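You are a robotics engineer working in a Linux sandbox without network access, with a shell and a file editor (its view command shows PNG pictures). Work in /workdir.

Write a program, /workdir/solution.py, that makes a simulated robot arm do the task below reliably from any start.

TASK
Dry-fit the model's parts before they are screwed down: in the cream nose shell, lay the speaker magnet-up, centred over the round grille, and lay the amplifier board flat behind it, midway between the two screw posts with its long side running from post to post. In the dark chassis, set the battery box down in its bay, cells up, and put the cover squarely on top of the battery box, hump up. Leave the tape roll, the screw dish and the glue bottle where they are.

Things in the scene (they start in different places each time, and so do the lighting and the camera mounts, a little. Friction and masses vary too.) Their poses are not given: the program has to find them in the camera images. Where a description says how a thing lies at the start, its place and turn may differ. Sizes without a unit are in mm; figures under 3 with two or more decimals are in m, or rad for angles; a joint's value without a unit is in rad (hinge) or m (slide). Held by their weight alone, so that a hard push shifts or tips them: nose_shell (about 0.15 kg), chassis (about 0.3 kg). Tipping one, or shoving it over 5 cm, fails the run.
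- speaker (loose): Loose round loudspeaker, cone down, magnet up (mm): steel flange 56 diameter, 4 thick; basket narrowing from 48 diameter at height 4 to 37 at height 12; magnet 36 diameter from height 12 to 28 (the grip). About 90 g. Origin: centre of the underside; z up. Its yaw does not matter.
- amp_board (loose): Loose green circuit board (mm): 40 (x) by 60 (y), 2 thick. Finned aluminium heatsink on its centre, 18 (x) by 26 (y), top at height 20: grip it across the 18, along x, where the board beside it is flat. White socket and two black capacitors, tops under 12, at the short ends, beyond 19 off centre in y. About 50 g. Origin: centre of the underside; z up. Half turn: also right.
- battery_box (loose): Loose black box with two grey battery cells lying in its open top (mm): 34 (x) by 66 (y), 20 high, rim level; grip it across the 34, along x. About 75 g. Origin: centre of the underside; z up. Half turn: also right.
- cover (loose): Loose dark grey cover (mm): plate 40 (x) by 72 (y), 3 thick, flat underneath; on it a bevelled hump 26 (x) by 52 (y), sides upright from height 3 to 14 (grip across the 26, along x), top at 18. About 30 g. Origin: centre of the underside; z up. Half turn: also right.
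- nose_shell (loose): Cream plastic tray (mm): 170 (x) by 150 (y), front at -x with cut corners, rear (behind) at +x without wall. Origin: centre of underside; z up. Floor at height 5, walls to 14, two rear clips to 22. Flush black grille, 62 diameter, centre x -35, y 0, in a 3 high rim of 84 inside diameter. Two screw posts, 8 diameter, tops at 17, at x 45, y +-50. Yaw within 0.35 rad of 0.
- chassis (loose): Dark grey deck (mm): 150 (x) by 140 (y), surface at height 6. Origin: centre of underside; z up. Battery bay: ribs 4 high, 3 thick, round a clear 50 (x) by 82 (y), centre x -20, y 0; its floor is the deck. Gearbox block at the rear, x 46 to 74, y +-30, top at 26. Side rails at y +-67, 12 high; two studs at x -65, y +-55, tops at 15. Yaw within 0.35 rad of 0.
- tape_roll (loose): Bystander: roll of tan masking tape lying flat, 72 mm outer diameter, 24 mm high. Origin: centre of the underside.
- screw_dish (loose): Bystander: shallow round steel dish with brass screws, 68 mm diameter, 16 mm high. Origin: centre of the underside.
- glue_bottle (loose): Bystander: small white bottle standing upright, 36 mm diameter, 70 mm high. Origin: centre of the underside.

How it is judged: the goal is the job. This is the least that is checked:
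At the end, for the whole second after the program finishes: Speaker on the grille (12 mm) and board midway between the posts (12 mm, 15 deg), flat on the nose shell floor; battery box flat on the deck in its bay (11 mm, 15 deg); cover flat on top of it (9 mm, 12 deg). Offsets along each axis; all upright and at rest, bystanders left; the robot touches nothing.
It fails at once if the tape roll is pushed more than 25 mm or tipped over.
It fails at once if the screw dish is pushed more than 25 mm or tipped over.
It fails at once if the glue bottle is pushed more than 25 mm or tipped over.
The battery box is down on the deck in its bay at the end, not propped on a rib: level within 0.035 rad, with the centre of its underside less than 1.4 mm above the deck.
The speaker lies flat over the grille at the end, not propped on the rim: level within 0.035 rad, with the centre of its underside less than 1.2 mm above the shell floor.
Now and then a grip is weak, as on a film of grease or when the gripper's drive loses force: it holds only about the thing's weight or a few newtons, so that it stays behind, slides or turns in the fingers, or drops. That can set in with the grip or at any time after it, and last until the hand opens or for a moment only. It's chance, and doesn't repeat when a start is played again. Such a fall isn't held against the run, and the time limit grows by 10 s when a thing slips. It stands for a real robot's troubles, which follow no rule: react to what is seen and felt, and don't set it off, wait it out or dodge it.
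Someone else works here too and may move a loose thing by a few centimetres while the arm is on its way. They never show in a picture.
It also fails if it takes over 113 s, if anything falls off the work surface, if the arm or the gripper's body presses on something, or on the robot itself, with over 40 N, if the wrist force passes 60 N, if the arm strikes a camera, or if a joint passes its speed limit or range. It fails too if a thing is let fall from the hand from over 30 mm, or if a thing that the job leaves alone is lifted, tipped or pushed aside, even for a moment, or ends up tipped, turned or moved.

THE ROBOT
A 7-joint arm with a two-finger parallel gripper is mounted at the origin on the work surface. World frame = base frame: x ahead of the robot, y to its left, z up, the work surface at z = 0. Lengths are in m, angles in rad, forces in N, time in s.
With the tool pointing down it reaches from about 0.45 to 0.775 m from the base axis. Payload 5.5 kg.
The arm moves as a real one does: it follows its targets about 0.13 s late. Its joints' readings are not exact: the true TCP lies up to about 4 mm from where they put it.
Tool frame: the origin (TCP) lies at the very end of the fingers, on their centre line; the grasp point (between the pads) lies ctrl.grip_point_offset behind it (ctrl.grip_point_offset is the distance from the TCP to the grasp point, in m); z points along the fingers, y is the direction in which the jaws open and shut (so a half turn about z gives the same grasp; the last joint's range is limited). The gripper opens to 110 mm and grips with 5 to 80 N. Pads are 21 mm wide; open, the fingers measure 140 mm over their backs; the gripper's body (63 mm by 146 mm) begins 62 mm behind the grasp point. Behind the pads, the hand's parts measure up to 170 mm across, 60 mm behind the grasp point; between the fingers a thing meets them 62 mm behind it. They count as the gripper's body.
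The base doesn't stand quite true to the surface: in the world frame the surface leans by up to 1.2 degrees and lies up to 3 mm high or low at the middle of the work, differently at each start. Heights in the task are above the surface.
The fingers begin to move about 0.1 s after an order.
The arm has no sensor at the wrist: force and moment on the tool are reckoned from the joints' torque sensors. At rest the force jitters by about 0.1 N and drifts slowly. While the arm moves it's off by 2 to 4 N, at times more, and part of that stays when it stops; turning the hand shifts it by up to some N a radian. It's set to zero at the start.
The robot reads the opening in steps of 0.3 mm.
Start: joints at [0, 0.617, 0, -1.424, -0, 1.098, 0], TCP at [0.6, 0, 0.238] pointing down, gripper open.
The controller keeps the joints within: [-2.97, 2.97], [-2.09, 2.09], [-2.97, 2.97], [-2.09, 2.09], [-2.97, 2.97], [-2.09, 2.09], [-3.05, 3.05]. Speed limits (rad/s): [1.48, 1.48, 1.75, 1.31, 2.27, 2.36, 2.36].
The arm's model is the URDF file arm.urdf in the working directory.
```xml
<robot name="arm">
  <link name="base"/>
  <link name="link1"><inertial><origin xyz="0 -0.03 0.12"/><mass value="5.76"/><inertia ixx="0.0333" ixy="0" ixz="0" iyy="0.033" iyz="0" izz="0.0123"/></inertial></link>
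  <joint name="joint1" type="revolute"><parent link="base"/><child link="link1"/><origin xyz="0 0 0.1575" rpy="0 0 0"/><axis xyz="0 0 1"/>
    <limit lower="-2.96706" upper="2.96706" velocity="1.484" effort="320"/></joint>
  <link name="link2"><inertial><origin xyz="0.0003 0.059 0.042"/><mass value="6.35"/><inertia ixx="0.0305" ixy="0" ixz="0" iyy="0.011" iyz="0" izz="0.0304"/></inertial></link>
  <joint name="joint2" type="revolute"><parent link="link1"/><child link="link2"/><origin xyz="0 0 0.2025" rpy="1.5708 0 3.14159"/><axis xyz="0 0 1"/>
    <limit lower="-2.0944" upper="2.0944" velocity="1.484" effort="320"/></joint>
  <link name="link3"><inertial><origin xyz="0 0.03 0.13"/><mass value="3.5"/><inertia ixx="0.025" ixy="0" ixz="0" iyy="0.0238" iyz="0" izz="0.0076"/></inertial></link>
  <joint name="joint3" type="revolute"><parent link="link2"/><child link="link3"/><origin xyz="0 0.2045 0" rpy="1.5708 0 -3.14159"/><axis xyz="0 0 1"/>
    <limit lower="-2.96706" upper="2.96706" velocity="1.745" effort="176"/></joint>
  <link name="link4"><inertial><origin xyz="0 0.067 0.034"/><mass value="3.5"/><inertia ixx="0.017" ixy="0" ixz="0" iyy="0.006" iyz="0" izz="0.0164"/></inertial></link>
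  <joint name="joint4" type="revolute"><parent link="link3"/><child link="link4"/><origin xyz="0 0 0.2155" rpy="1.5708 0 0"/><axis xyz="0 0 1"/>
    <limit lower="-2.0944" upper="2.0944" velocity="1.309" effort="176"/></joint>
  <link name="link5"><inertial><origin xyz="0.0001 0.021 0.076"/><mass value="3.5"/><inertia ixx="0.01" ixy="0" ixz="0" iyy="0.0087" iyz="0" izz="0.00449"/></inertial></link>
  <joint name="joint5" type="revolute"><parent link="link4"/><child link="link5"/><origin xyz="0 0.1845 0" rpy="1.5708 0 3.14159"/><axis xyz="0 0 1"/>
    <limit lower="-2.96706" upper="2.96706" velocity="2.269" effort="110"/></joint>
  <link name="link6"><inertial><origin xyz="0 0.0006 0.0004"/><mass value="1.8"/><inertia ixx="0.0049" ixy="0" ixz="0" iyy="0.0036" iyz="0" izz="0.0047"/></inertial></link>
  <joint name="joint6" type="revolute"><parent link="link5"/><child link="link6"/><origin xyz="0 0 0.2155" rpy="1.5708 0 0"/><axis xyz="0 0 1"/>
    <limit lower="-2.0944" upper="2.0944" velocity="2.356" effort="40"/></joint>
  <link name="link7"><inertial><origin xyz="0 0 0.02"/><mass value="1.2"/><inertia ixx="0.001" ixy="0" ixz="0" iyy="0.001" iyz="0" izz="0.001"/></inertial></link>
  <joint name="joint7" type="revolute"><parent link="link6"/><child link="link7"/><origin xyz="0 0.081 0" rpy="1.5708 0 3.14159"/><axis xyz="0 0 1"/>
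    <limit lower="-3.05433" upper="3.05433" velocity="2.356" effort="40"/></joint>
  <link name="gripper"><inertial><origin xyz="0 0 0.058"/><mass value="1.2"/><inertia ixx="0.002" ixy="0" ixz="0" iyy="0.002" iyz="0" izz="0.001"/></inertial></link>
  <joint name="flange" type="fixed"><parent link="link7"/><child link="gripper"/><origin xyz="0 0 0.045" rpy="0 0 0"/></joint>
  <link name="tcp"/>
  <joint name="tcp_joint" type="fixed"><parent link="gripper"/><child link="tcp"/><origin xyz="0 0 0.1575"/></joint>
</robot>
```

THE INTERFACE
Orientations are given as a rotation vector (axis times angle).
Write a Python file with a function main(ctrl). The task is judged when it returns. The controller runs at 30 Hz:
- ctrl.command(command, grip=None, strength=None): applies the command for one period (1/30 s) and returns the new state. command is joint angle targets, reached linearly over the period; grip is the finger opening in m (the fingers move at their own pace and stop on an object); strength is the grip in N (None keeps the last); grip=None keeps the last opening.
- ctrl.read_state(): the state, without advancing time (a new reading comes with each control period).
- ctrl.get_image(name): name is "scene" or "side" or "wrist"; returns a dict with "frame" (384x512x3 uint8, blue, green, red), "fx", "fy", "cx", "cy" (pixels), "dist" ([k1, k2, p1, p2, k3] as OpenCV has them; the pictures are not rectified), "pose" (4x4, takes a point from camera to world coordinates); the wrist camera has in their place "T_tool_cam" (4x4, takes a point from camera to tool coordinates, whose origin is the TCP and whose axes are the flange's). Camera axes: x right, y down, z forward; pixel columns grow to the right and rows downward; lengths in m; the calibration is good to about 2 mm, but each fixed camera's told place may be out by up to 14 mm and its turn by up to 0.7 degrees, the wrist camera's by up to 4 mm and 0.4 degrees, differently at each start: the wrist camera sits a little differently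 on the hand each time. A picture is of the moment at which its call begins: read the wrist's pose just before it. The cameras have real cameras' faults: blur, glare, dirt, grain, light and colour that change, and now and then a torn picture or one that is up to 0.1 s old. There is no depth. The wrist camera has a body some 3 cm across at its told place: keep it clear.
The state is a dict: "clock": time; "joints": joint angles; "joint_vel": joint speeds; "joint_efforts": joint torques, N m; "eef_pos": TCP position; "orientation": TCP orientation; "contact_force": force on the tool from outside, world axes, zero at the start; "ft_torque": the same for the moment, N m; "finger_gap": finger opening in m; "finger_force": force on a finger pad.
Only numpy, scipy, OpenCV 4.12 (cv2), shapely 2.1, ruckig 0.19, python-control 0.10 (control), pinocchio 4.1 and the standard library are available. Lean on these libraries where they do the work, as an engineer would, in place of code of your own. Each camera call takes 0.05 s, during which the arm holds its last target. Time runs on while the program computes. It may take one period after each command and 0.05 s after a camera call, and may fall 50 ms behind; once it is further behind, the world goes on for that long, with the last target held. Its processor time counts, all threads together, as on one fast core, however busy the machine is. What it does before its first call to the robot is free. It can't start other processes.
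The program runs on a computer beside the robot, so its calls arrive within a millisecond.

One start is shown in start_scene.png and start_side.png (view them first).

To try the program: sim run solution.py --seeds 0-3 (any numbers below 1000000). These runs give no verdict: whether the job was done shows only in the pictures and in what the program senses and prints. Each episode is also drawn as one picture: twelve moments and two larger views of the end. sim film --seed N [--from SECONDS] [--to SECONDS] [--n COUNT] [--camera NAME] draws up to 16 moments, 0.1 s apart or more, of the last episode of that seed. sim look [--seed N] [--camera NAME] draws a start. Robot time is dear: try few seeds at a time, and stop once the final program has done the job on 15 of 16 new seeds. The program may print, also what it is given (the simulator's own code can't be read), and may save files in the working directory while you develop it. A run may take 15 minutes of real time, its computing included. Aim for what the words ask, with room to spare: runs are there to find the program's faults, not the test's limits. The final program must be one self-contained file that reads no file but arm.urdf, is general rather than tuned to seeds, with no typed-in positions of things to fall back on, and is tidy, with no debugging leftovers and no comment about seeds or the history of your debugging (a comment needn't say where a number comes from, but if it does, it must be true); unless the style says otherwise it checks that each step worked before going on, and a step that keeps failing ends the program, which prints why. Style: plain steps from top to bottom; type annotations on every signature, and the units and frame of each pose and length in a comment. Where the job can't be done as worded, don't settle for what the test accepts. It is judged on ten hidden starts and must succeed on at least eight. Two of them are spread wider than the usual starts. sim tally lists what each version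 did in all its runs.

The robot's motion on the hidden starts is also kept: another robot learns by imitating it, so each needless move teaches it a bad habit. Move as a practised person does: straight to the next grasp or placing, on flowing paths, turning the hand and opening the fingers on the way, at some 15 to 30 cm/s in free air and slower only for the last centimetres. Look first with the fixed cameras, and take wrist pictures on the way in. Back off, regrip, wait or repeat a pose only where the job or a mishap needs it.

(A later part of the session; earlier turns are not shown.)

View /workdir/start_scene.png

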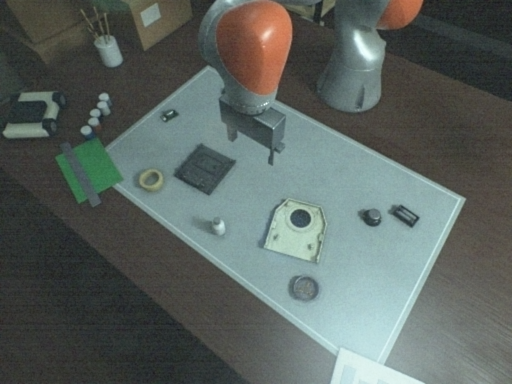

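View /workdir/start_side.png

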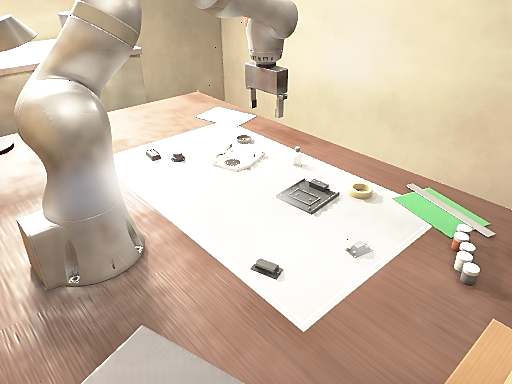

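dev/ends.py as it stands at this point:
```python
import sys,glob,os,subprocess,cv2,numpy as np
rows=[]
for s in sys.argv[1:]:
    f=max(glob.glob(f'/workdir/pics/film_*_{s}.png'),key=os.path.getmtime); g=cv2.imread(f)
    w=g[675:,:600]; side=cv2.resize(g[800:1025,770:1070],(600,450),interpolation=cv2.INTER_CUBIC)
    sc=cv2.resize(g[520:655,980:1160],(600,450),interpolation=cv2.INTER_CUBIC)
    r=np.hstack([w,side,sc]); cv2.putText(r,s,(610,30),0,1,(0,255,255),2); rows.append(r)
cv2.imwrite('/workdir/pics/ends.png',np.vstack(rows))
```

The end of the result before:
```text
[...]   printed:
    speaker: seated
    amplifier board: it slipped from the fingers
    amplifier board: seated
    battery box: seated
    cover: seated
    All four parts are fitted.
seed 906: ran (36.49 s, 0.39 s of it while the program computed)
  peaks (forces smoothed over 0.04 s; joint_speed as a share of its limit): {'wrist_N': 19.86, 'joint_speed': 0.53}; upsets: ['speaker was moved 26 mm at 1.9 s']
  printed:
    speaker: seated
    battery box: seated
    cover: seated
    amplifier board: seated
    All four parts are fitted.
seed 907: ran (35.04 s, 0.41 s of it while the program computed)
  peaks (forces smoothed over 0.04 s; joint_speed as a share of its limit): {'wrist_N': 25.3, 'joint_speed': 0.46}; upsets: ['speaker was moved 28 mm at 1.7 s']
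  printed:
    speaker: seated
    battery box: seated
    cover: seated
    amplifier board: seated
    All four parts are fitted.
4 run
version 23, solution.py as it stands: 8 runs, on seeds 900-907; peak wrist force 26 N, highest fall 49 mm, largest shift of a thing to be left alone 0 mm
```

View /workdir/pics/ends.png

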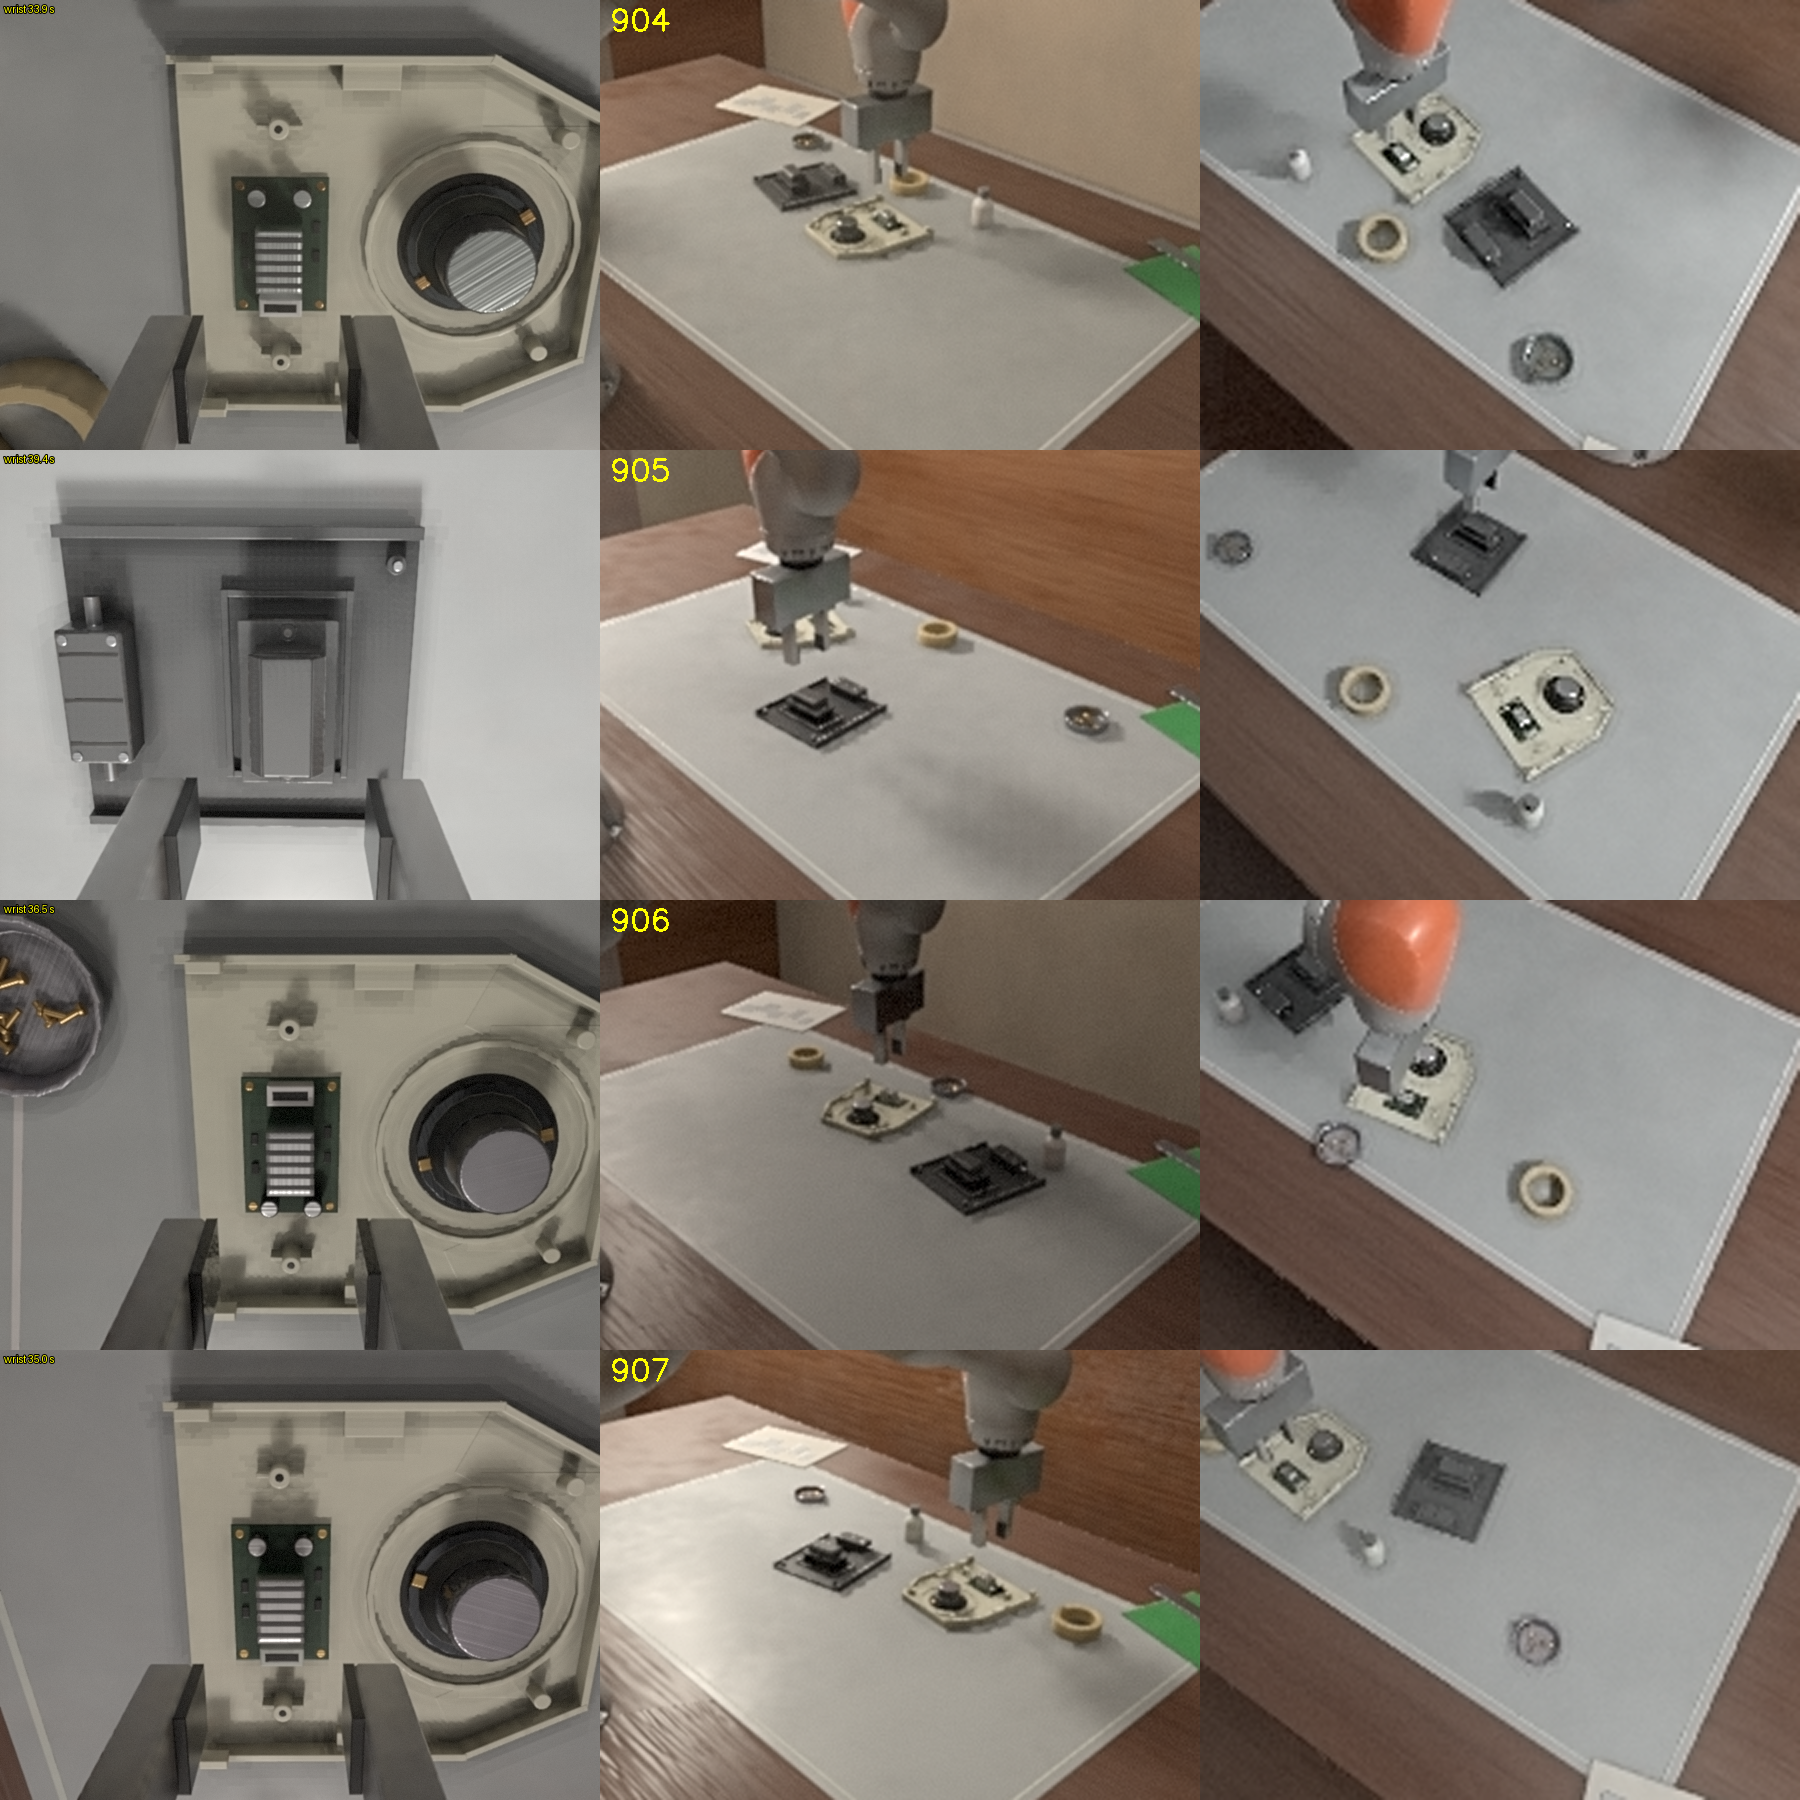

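```bash
cd /workdir; sim film --seed 904 --from 9 --to 16.5 --n 16 --camera wrist; sim film --seed 905 --from 10 --to 17.5 --n 16 --camera wrist; python3 - <<'E'
import cv2,glob,os,numpy as np
f=sorted(glob.glob('pics/part_*'),key=os.path.getmtime)[-2:]
cv2.imwrite('pics/r.png',np.vstack([cv2.imread(x) for x in f]))
E
```

View /workdir/pics/r.png

```text
picture: /workdir/pics/part_16_904.png
picture: /workdir/pics/part_17_905.png
```

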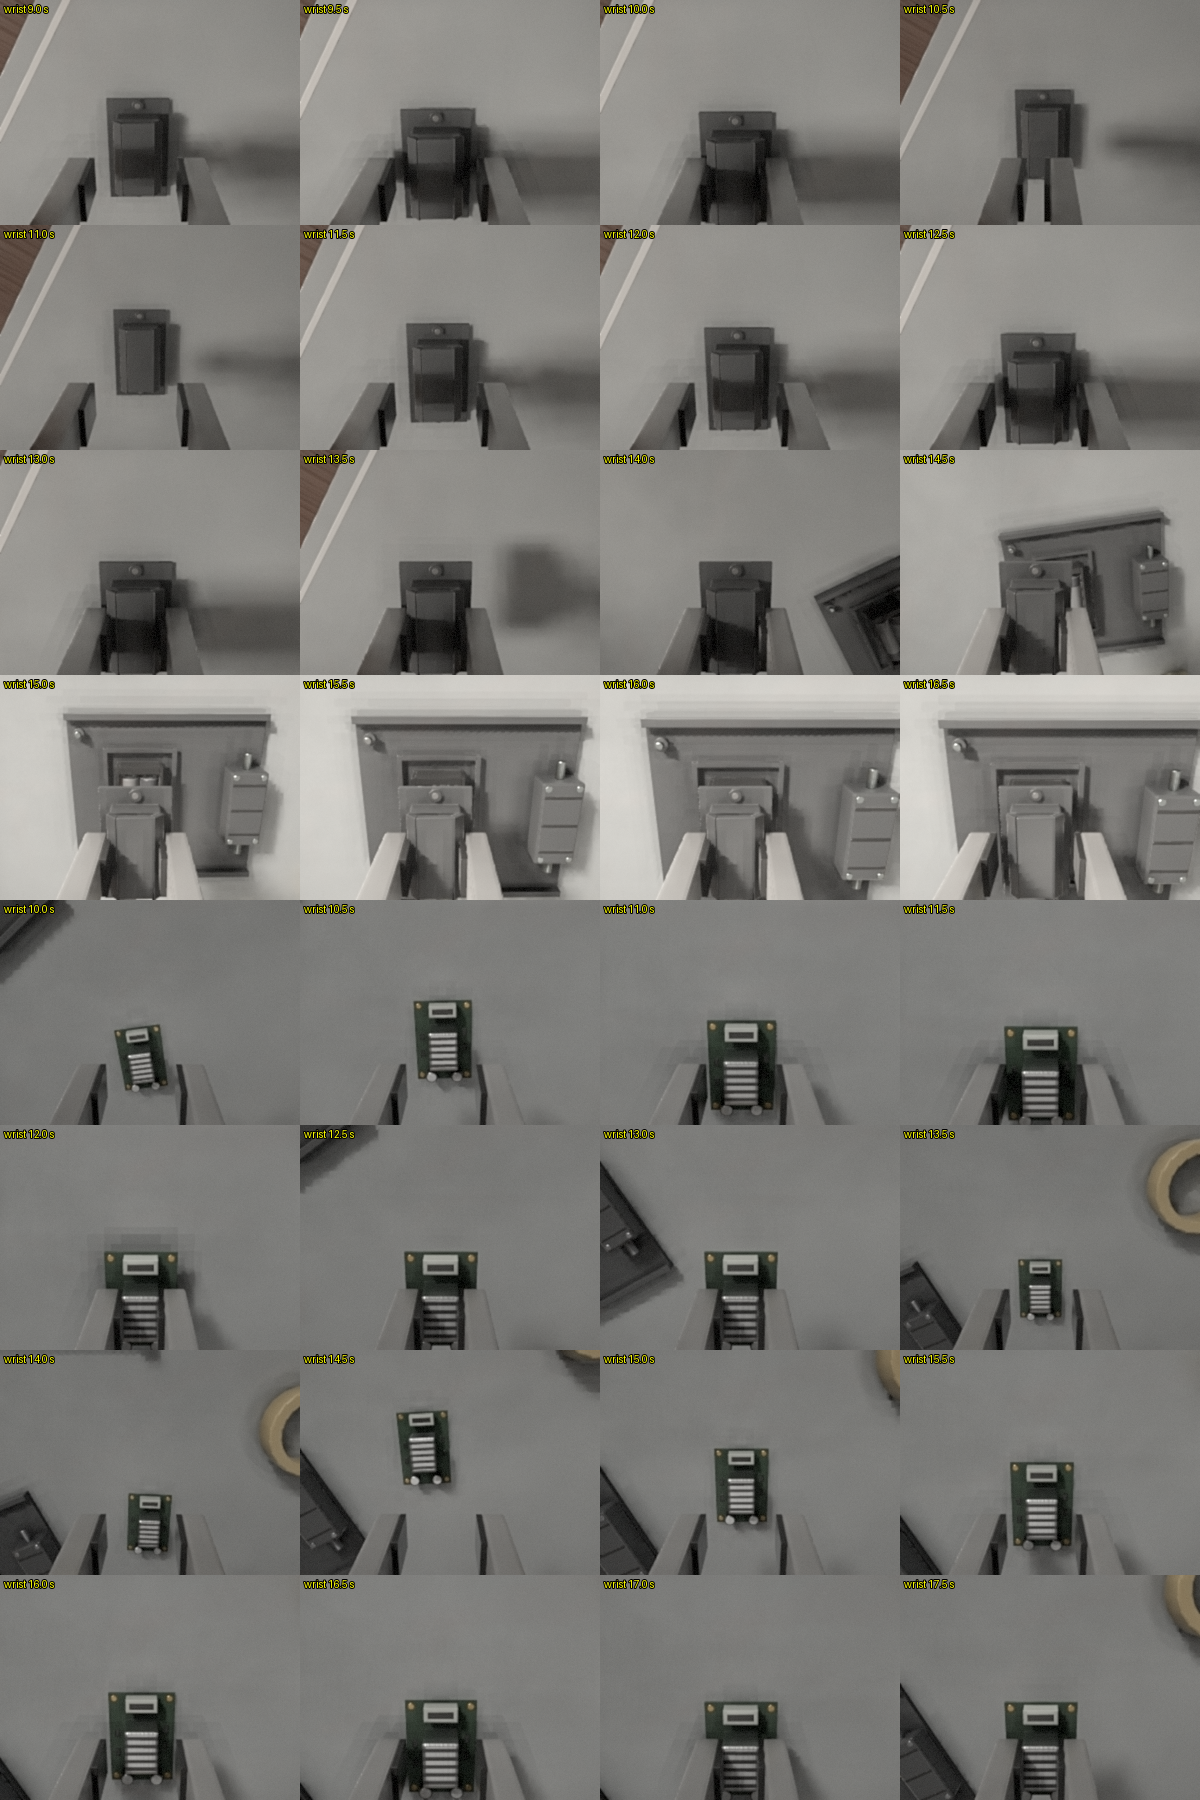

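```bash
cd /workdir; export OMP_NUM_THREADS=1 OPENBLAS_NUM_THREADS=1; sim film --seed 905 --from 12.8 --to 13.5 --n 8 --camera wrist; cp $(ls -t pics/part_*905.png | head -1) pics/r.png; sim run solution.py --seeds 908-911 | grep -v drawn; python3 dev/ends.py 908 909 910 911; sim tally | tail -1
```

View /workdir/pics/r.png

View /workdir/pics/ends.png

```text
picture: /workdir/pics/part_18_905.png
seed 908: ran (33.44 s, 0.29 s of it while the program computed)
  peaks (forces smoothed over 0.04 s; joint_speed as a share of its limit): {'wrist_N': 21.88, 'joint_speed': 0.43}
  printed:
    speaker: seated
    battery box: seated
    amplifier board: seated
    cover: seated
    All four parts are fitted.
seed 909: ran (35.33 s, 0.33 s of it while the program computed)
  peaks (forces smoothed over 0.04 s; joint_speed as a share of its limit): {'wrist_N': 9.66, 'joint_speed': 0.57}; upsets: ['speaker was moved 15 mm at 1.7 s']
  printed:
    speaker: seated
    amplifier board: seated
    battery box: seated
    cover: seated
    All four parts are fitted.
seed 910: ran (36.66 s, 0.44 s of it while the program computed)
  peaks (forces smoothed over 0.04 s; joint_speed as a share of its limit): {'wrist_N': 16.82, 'joint_speed': 0.33}; upsets: ['speaker was moved 20 mm at 1.3 s']
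  printed:
    speaker: seated
    amplifier board: seated
    battery box: seated
    cover: seated
    All four parts are fitted.
seed 911: ran (34.16 s, 0.33 s of it while the program computed)
  peaks (forces smoothed over 0.04 s; joint_speed as a share of its limit): {'wrist_N': 28.05, 'joint_speed': 0.58}; upsets: ['speaker was moved 19 mm at 8.5 s']
  printed:
    amplifier board: seated
    speaker: seated
    battery box: seated
    cover: seated
    All four parts are fitted.
4 run
version 23, solution.py as it stands: 12 runs, on seeds 900-911; peak wrist force 28 N, highest fall 49 mm, largest shift of a thing to be left alone 0 mm
```

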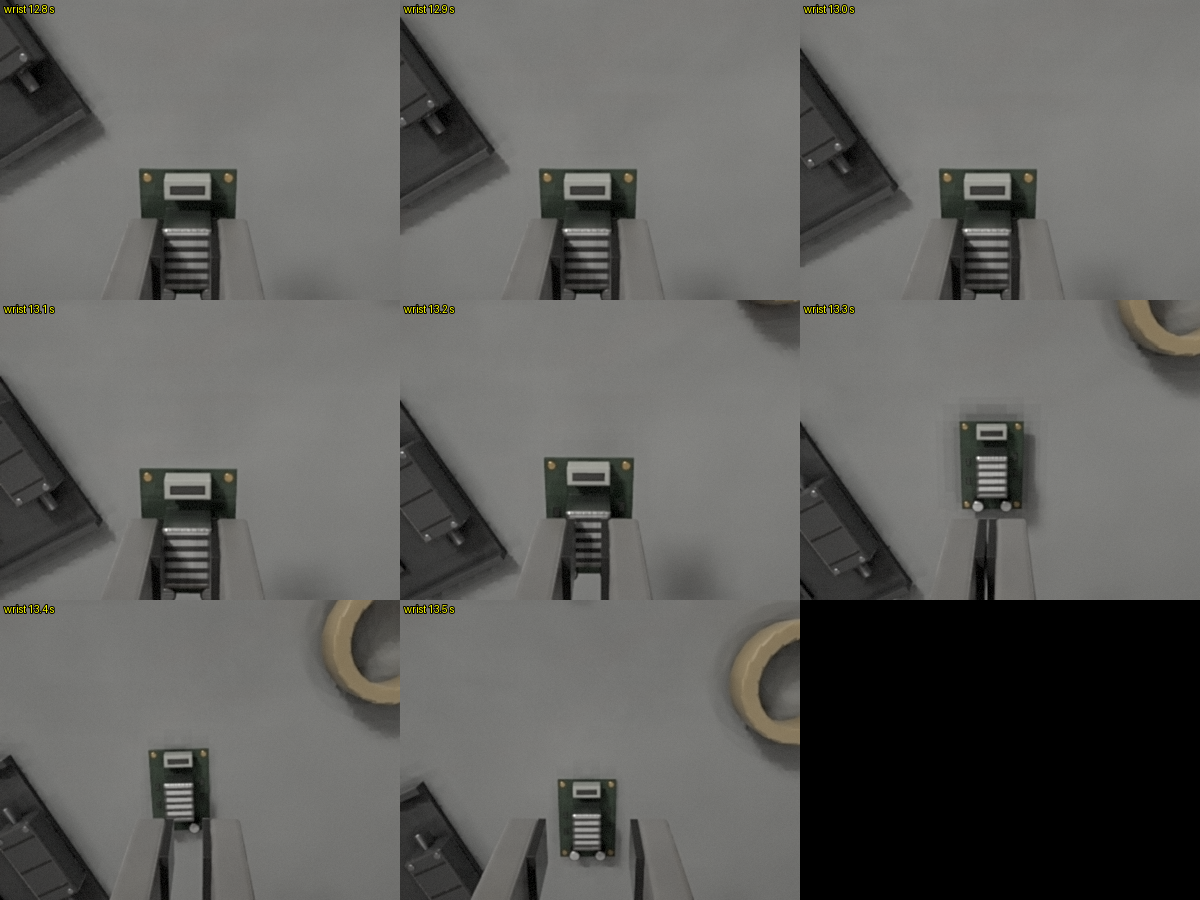

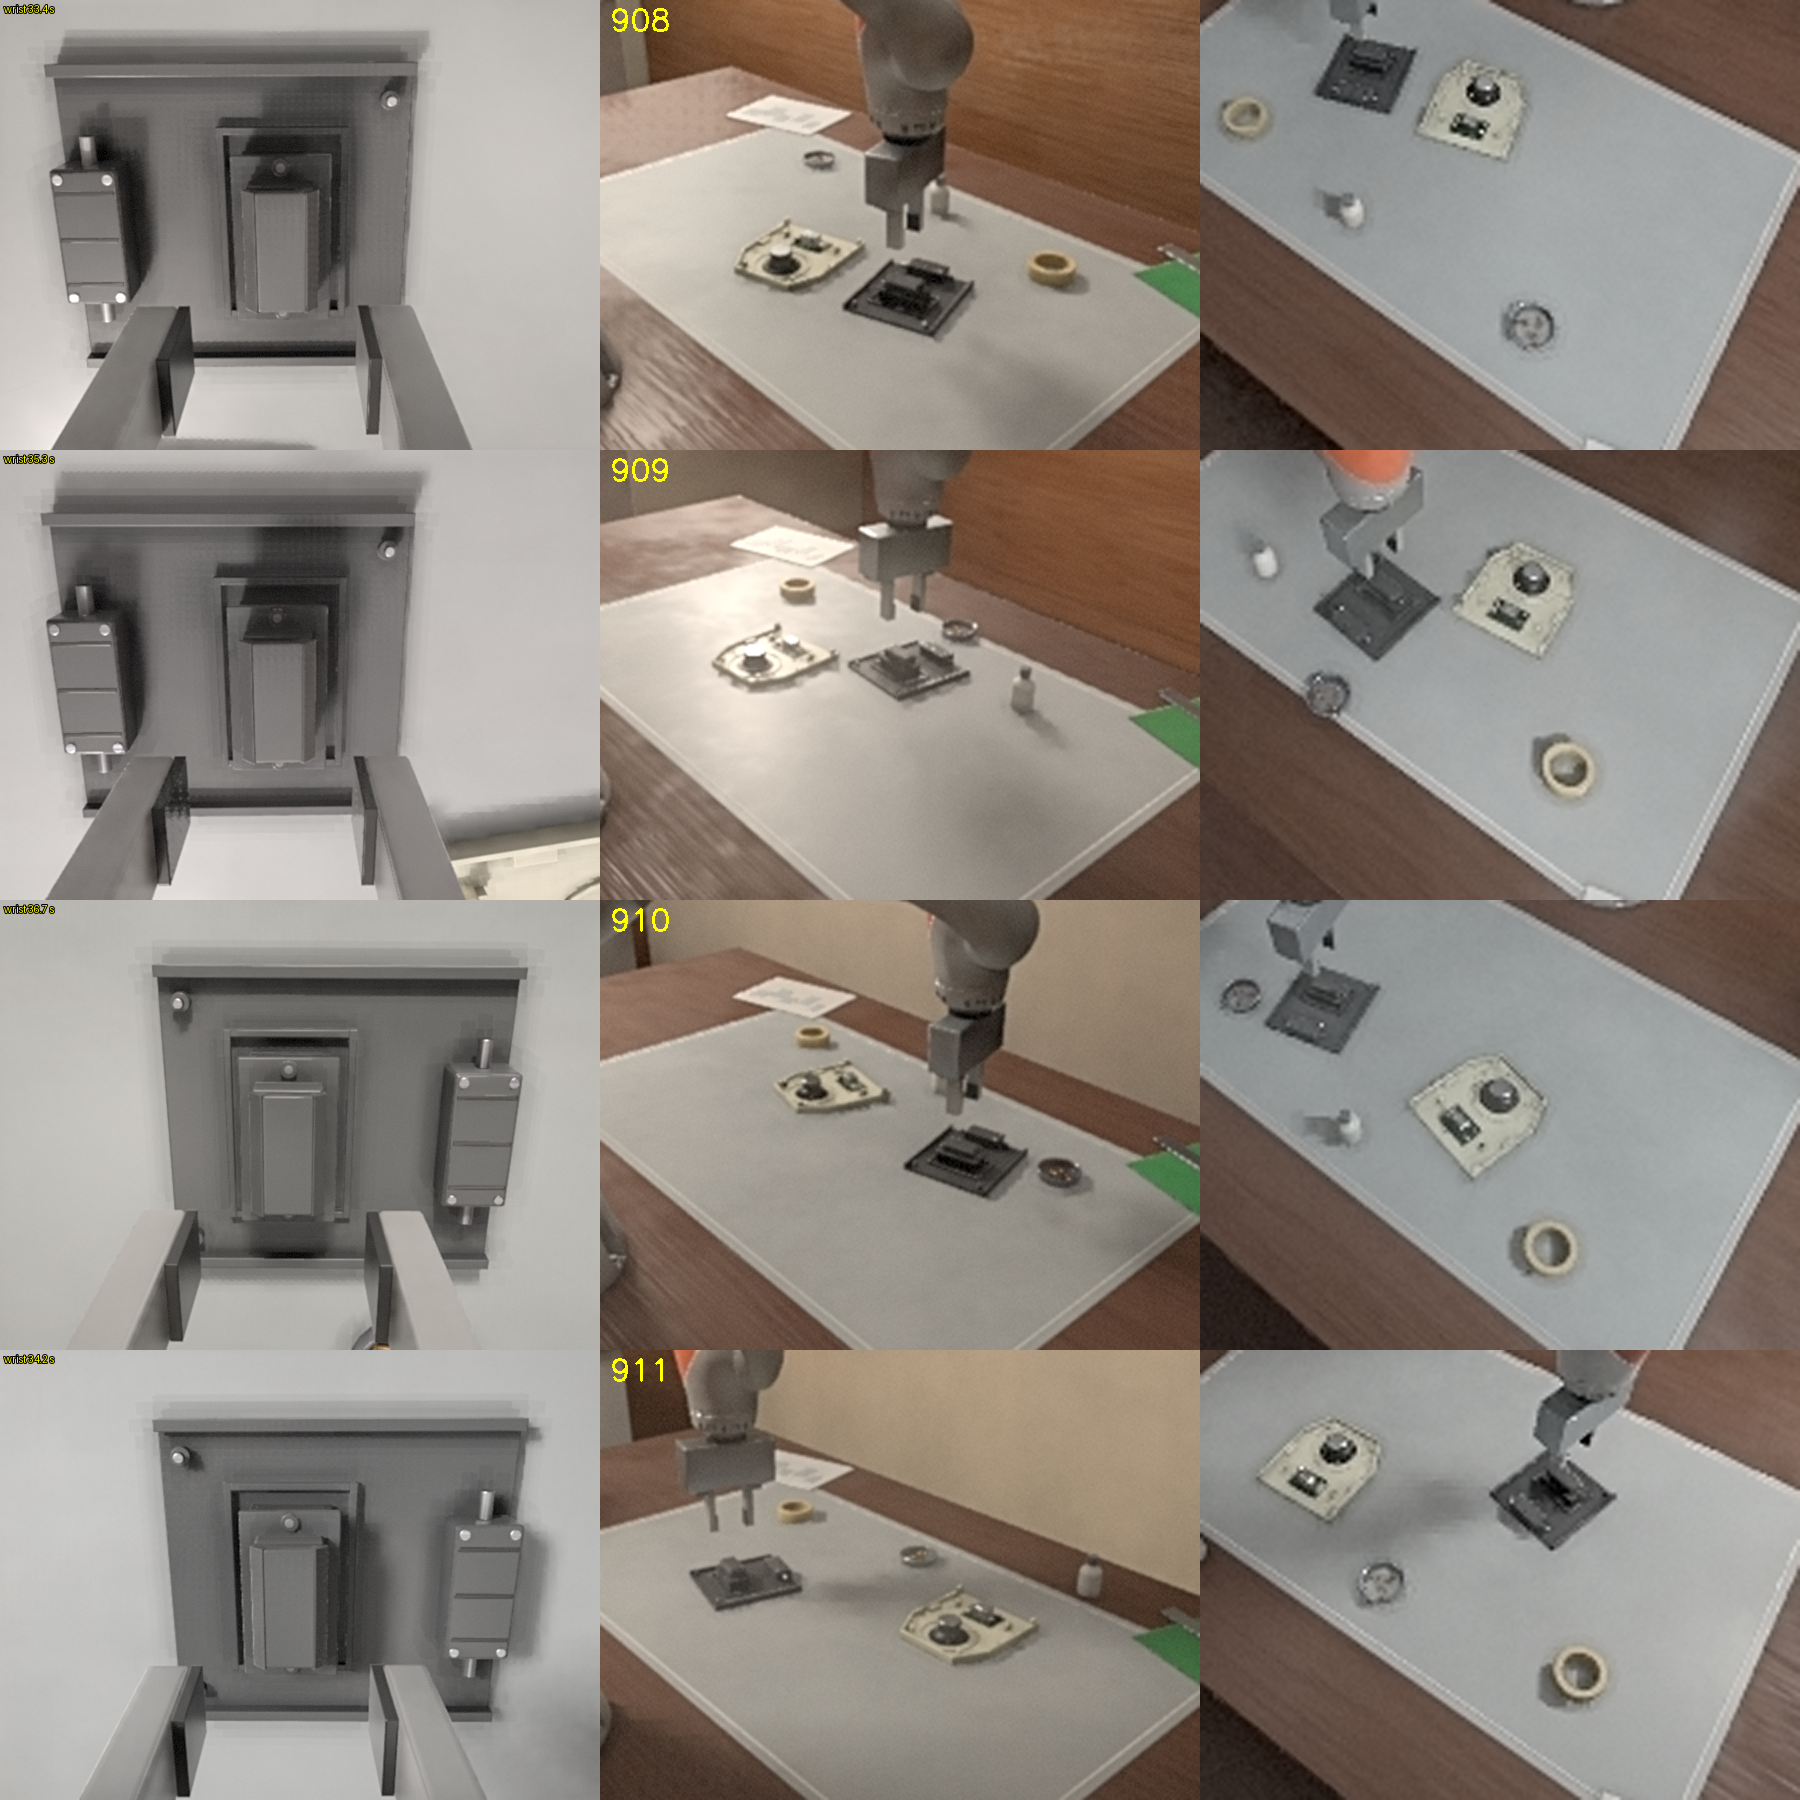

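```bash
cd /workdir; export OMP_NUM_THREADS=1 OPENBLAS_NUM_THREADS=1; sim run solution.py --seeds 912-915 | grep -v drawn; python3 dev/ends.py 912 913 914 915; sim tally
```

View /workdir/pics/ends.png

```text
seed 912: ran (33.82 s, 0.23 s of it while the program computed)
  peaks (forces smoothed over 0.04 s; joint_speed as a share of its limit): {'wrist_N': 22.46, 'joint_speed': 0.63}; upsets: ['speaker was moved 35 mm at 1.1 s']
  printed:
    speaker: seated
    amplifier board: seated
    battery box: seated
    cover: seated
    All four parts are fitted.
seed 913: ran (33.86 s, 0.28 s of it while the program computed)
  peaks (forces smoothed over 0.04 s; joint_speed as a share of its limit): {'wrist_N': 18.83, 'joint_speed': 0.33}; upsets: ['speaker was moved 17 mm at 1.1 s']
  printed:
    speaker: seated
    amplifier board: seated
    battery box: seated
    cover: seated
    All four parts are fitted.
seed 914: ran (33.53 s, 0.27 s of it while the program computed)
  peaks (forces smoothed over 0.04 s; joint_speed as a share of its limit): {'wrist_N': 16.89, 'joint_speed': 0.35}; upsets: ['speaker was moved 20 mm at 18.0 s']
  printed:
    amplifier board: seated
    battery box: seated
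    cover: seated
    speaker: seated
    All four parts are fitted.
seed 915: ran (33.09 s, 0.34 s of it while the program computed)
  peaks (forces smoothed over 0.04 s; joint_speed as a share of its limit): {'wrist_N': 23.2, 'joint_speed': 0.55}
  printed:
    speaker: seated
    amplifier board: seated
    battery box: seated
    cover: seated
    All four parts are fitted.
4 run
versions 1-11: 129 runs
version 12, solution.py: 4 runs, on seeds 200-203; peak wrist force 24 N, highest fall 0 mm, largest shift of a thing to be left alone 0 mm
version 13, solution.py: 4 runs, on seeds 300-303; peak wrist force 27 N, highest fall 0 mm, largest shift of a thing to be left alone 0 mm
version 14, solution.py: 8 runs, on seeds 400-407; peak wrist force 25 N, highest fall 0 mm, largest shift of a thing to be left alone 0 mm
version 15, dev/f2.py: 2 runs, on seeds 21-22; peak wrist force 21 N, highest fall 22 mm, largest shift of a thing to be left alone 0 mm
version 16, solution.py: 1 runs, on seeds 407; peak wrist force 17 N, highest fall 0 mm, largest shift of a thing to be left alone 0 mm
version 17, dev/f2.py: 4 runs, on seeds 21-22; peak wrist force 24 N, highest fall 0 mm, largest shift of a thing to be left alone 0 mm
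version 18, solution.py: 4 runs, on seeds 500-503; peak wrist force 21 N, highest fall 0 mm, largest shift of a thing to be left alone 0 mm
version 19, solution.py: 8 runs, on seeds 700-707; peak wrist force 26 N, highest fall 0 mm, largest shift of a thing to be left alone 0 mm
version 20, dev/run2.py: 1 runs, on seeds 707; peak wrist force 3 N, highest fall 0 mm, largest shift of a thing to be left alone 0 mm
version 21, dev/f3.py: 1 runs, on seeds 707; peak wrist force 23 N, highest fall 0 mm, largest shift of a thing to be left alone 0 mm
version 22, solution.py: 8 runs, on seeds 800-807; peak wrist force 25 N, highest fall 0 mm, largest shift of a thing to be left alone 0 mm
version 23, solution.py as it stands: 16 runs, on seeds 900-915; peak wrist force 28 N, highest fall 49 mm, largest shift of a thing to be left alone 0 mm
```

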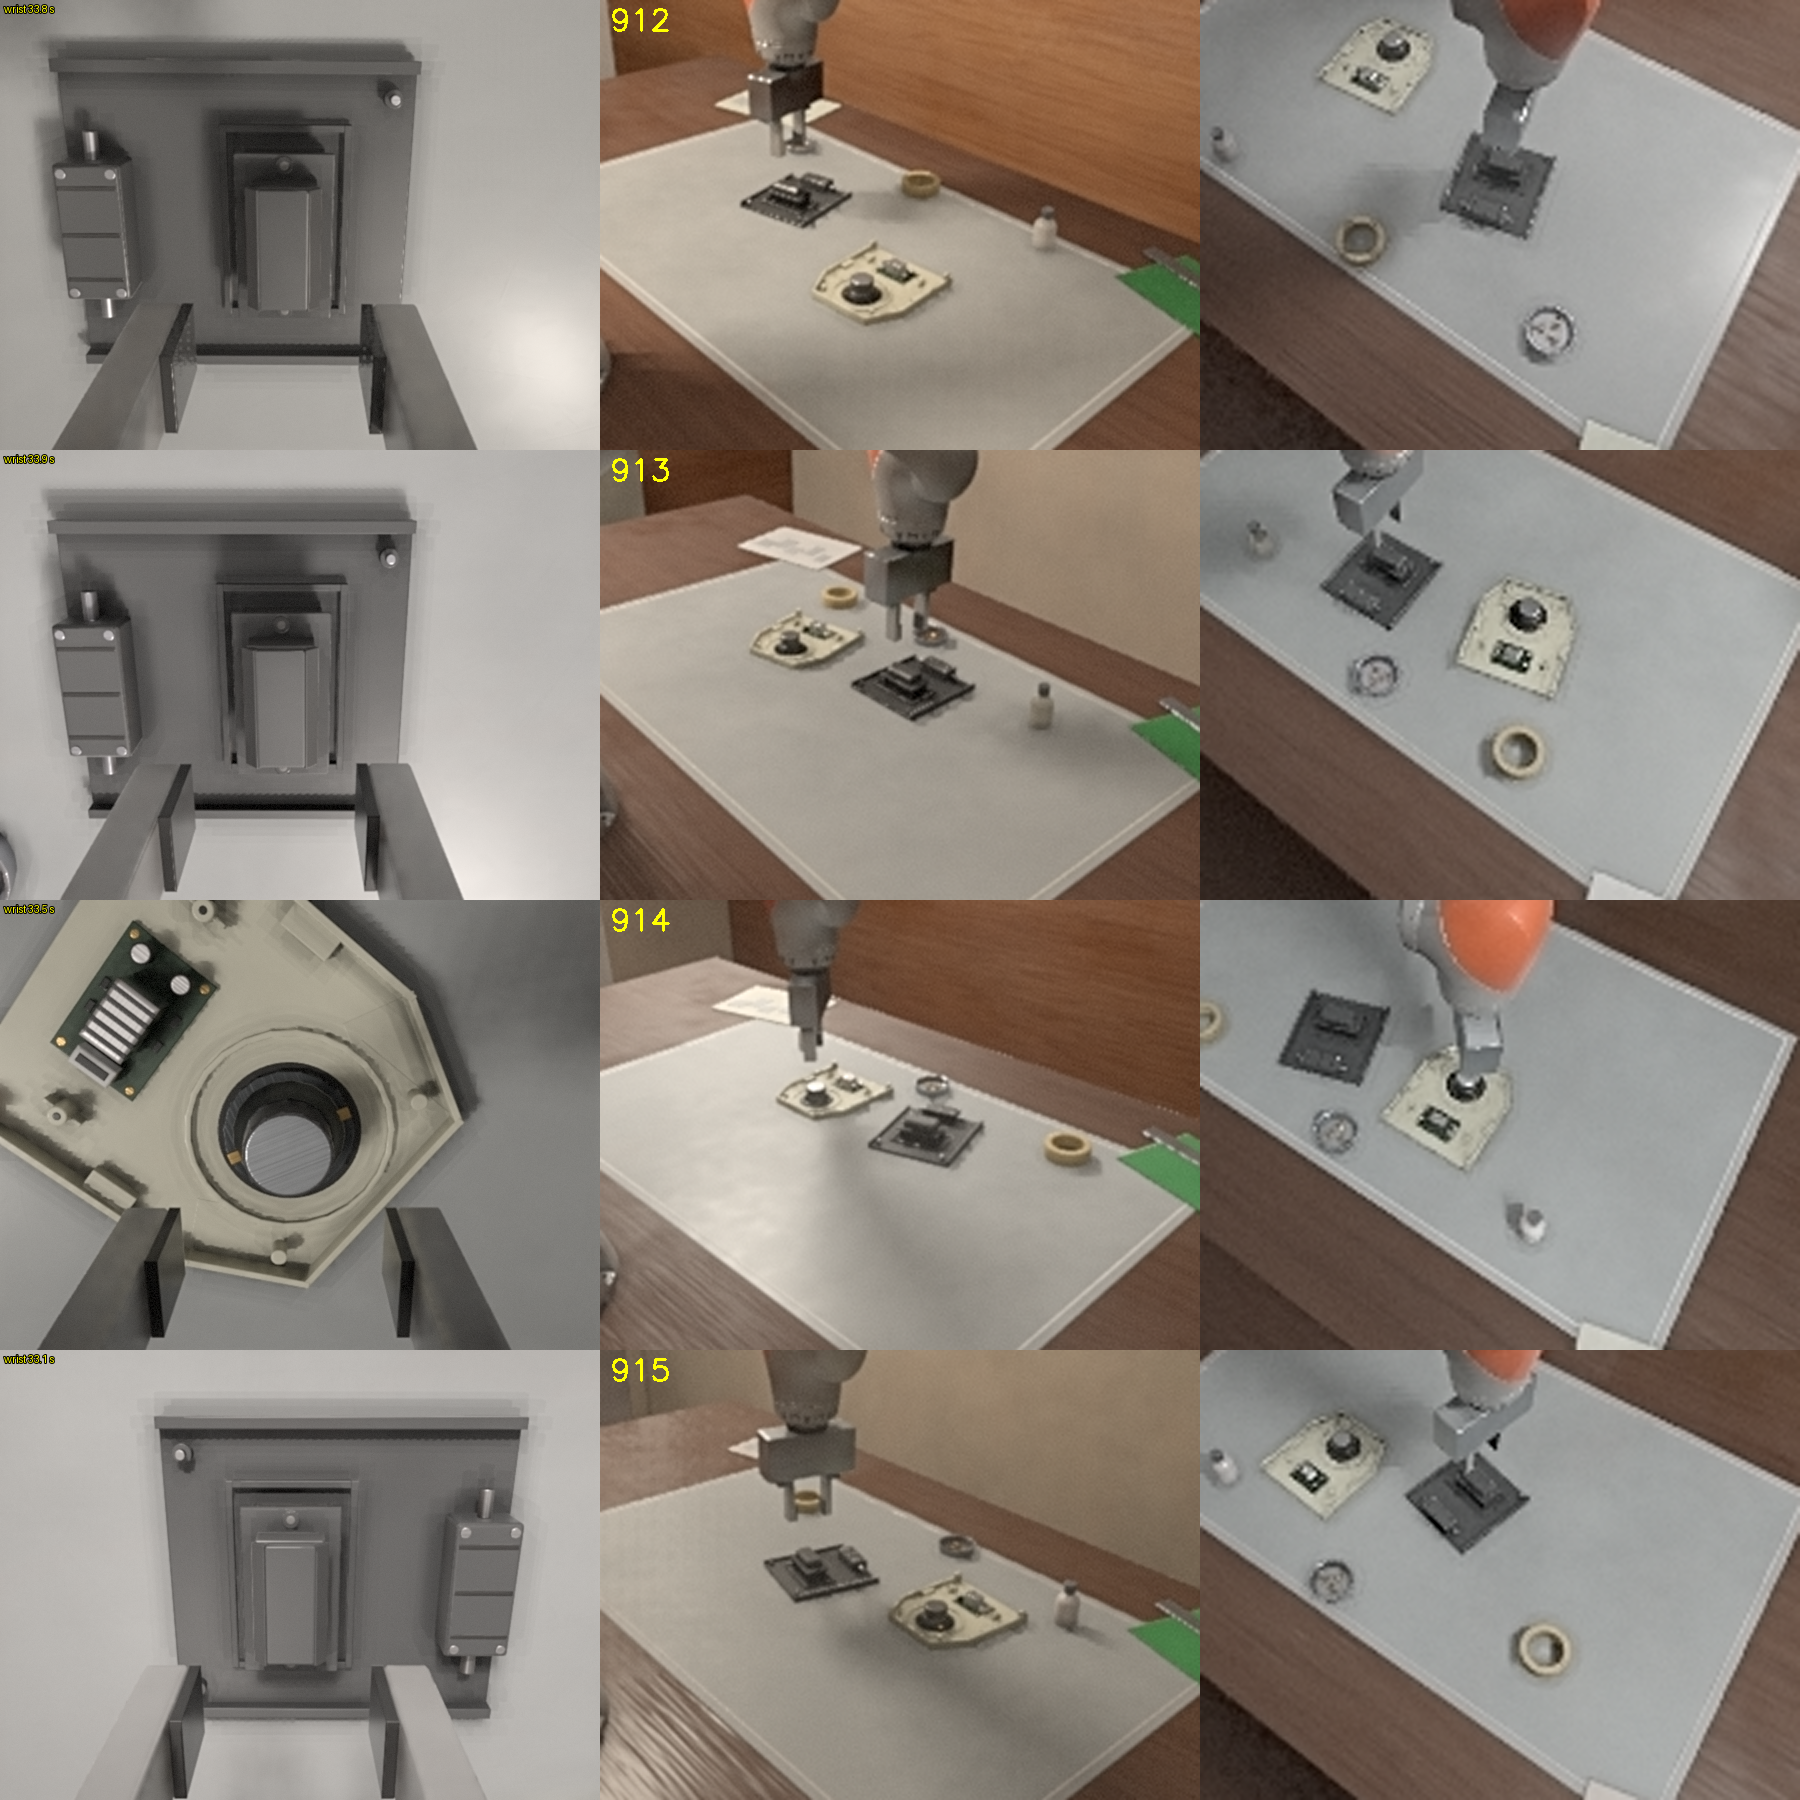

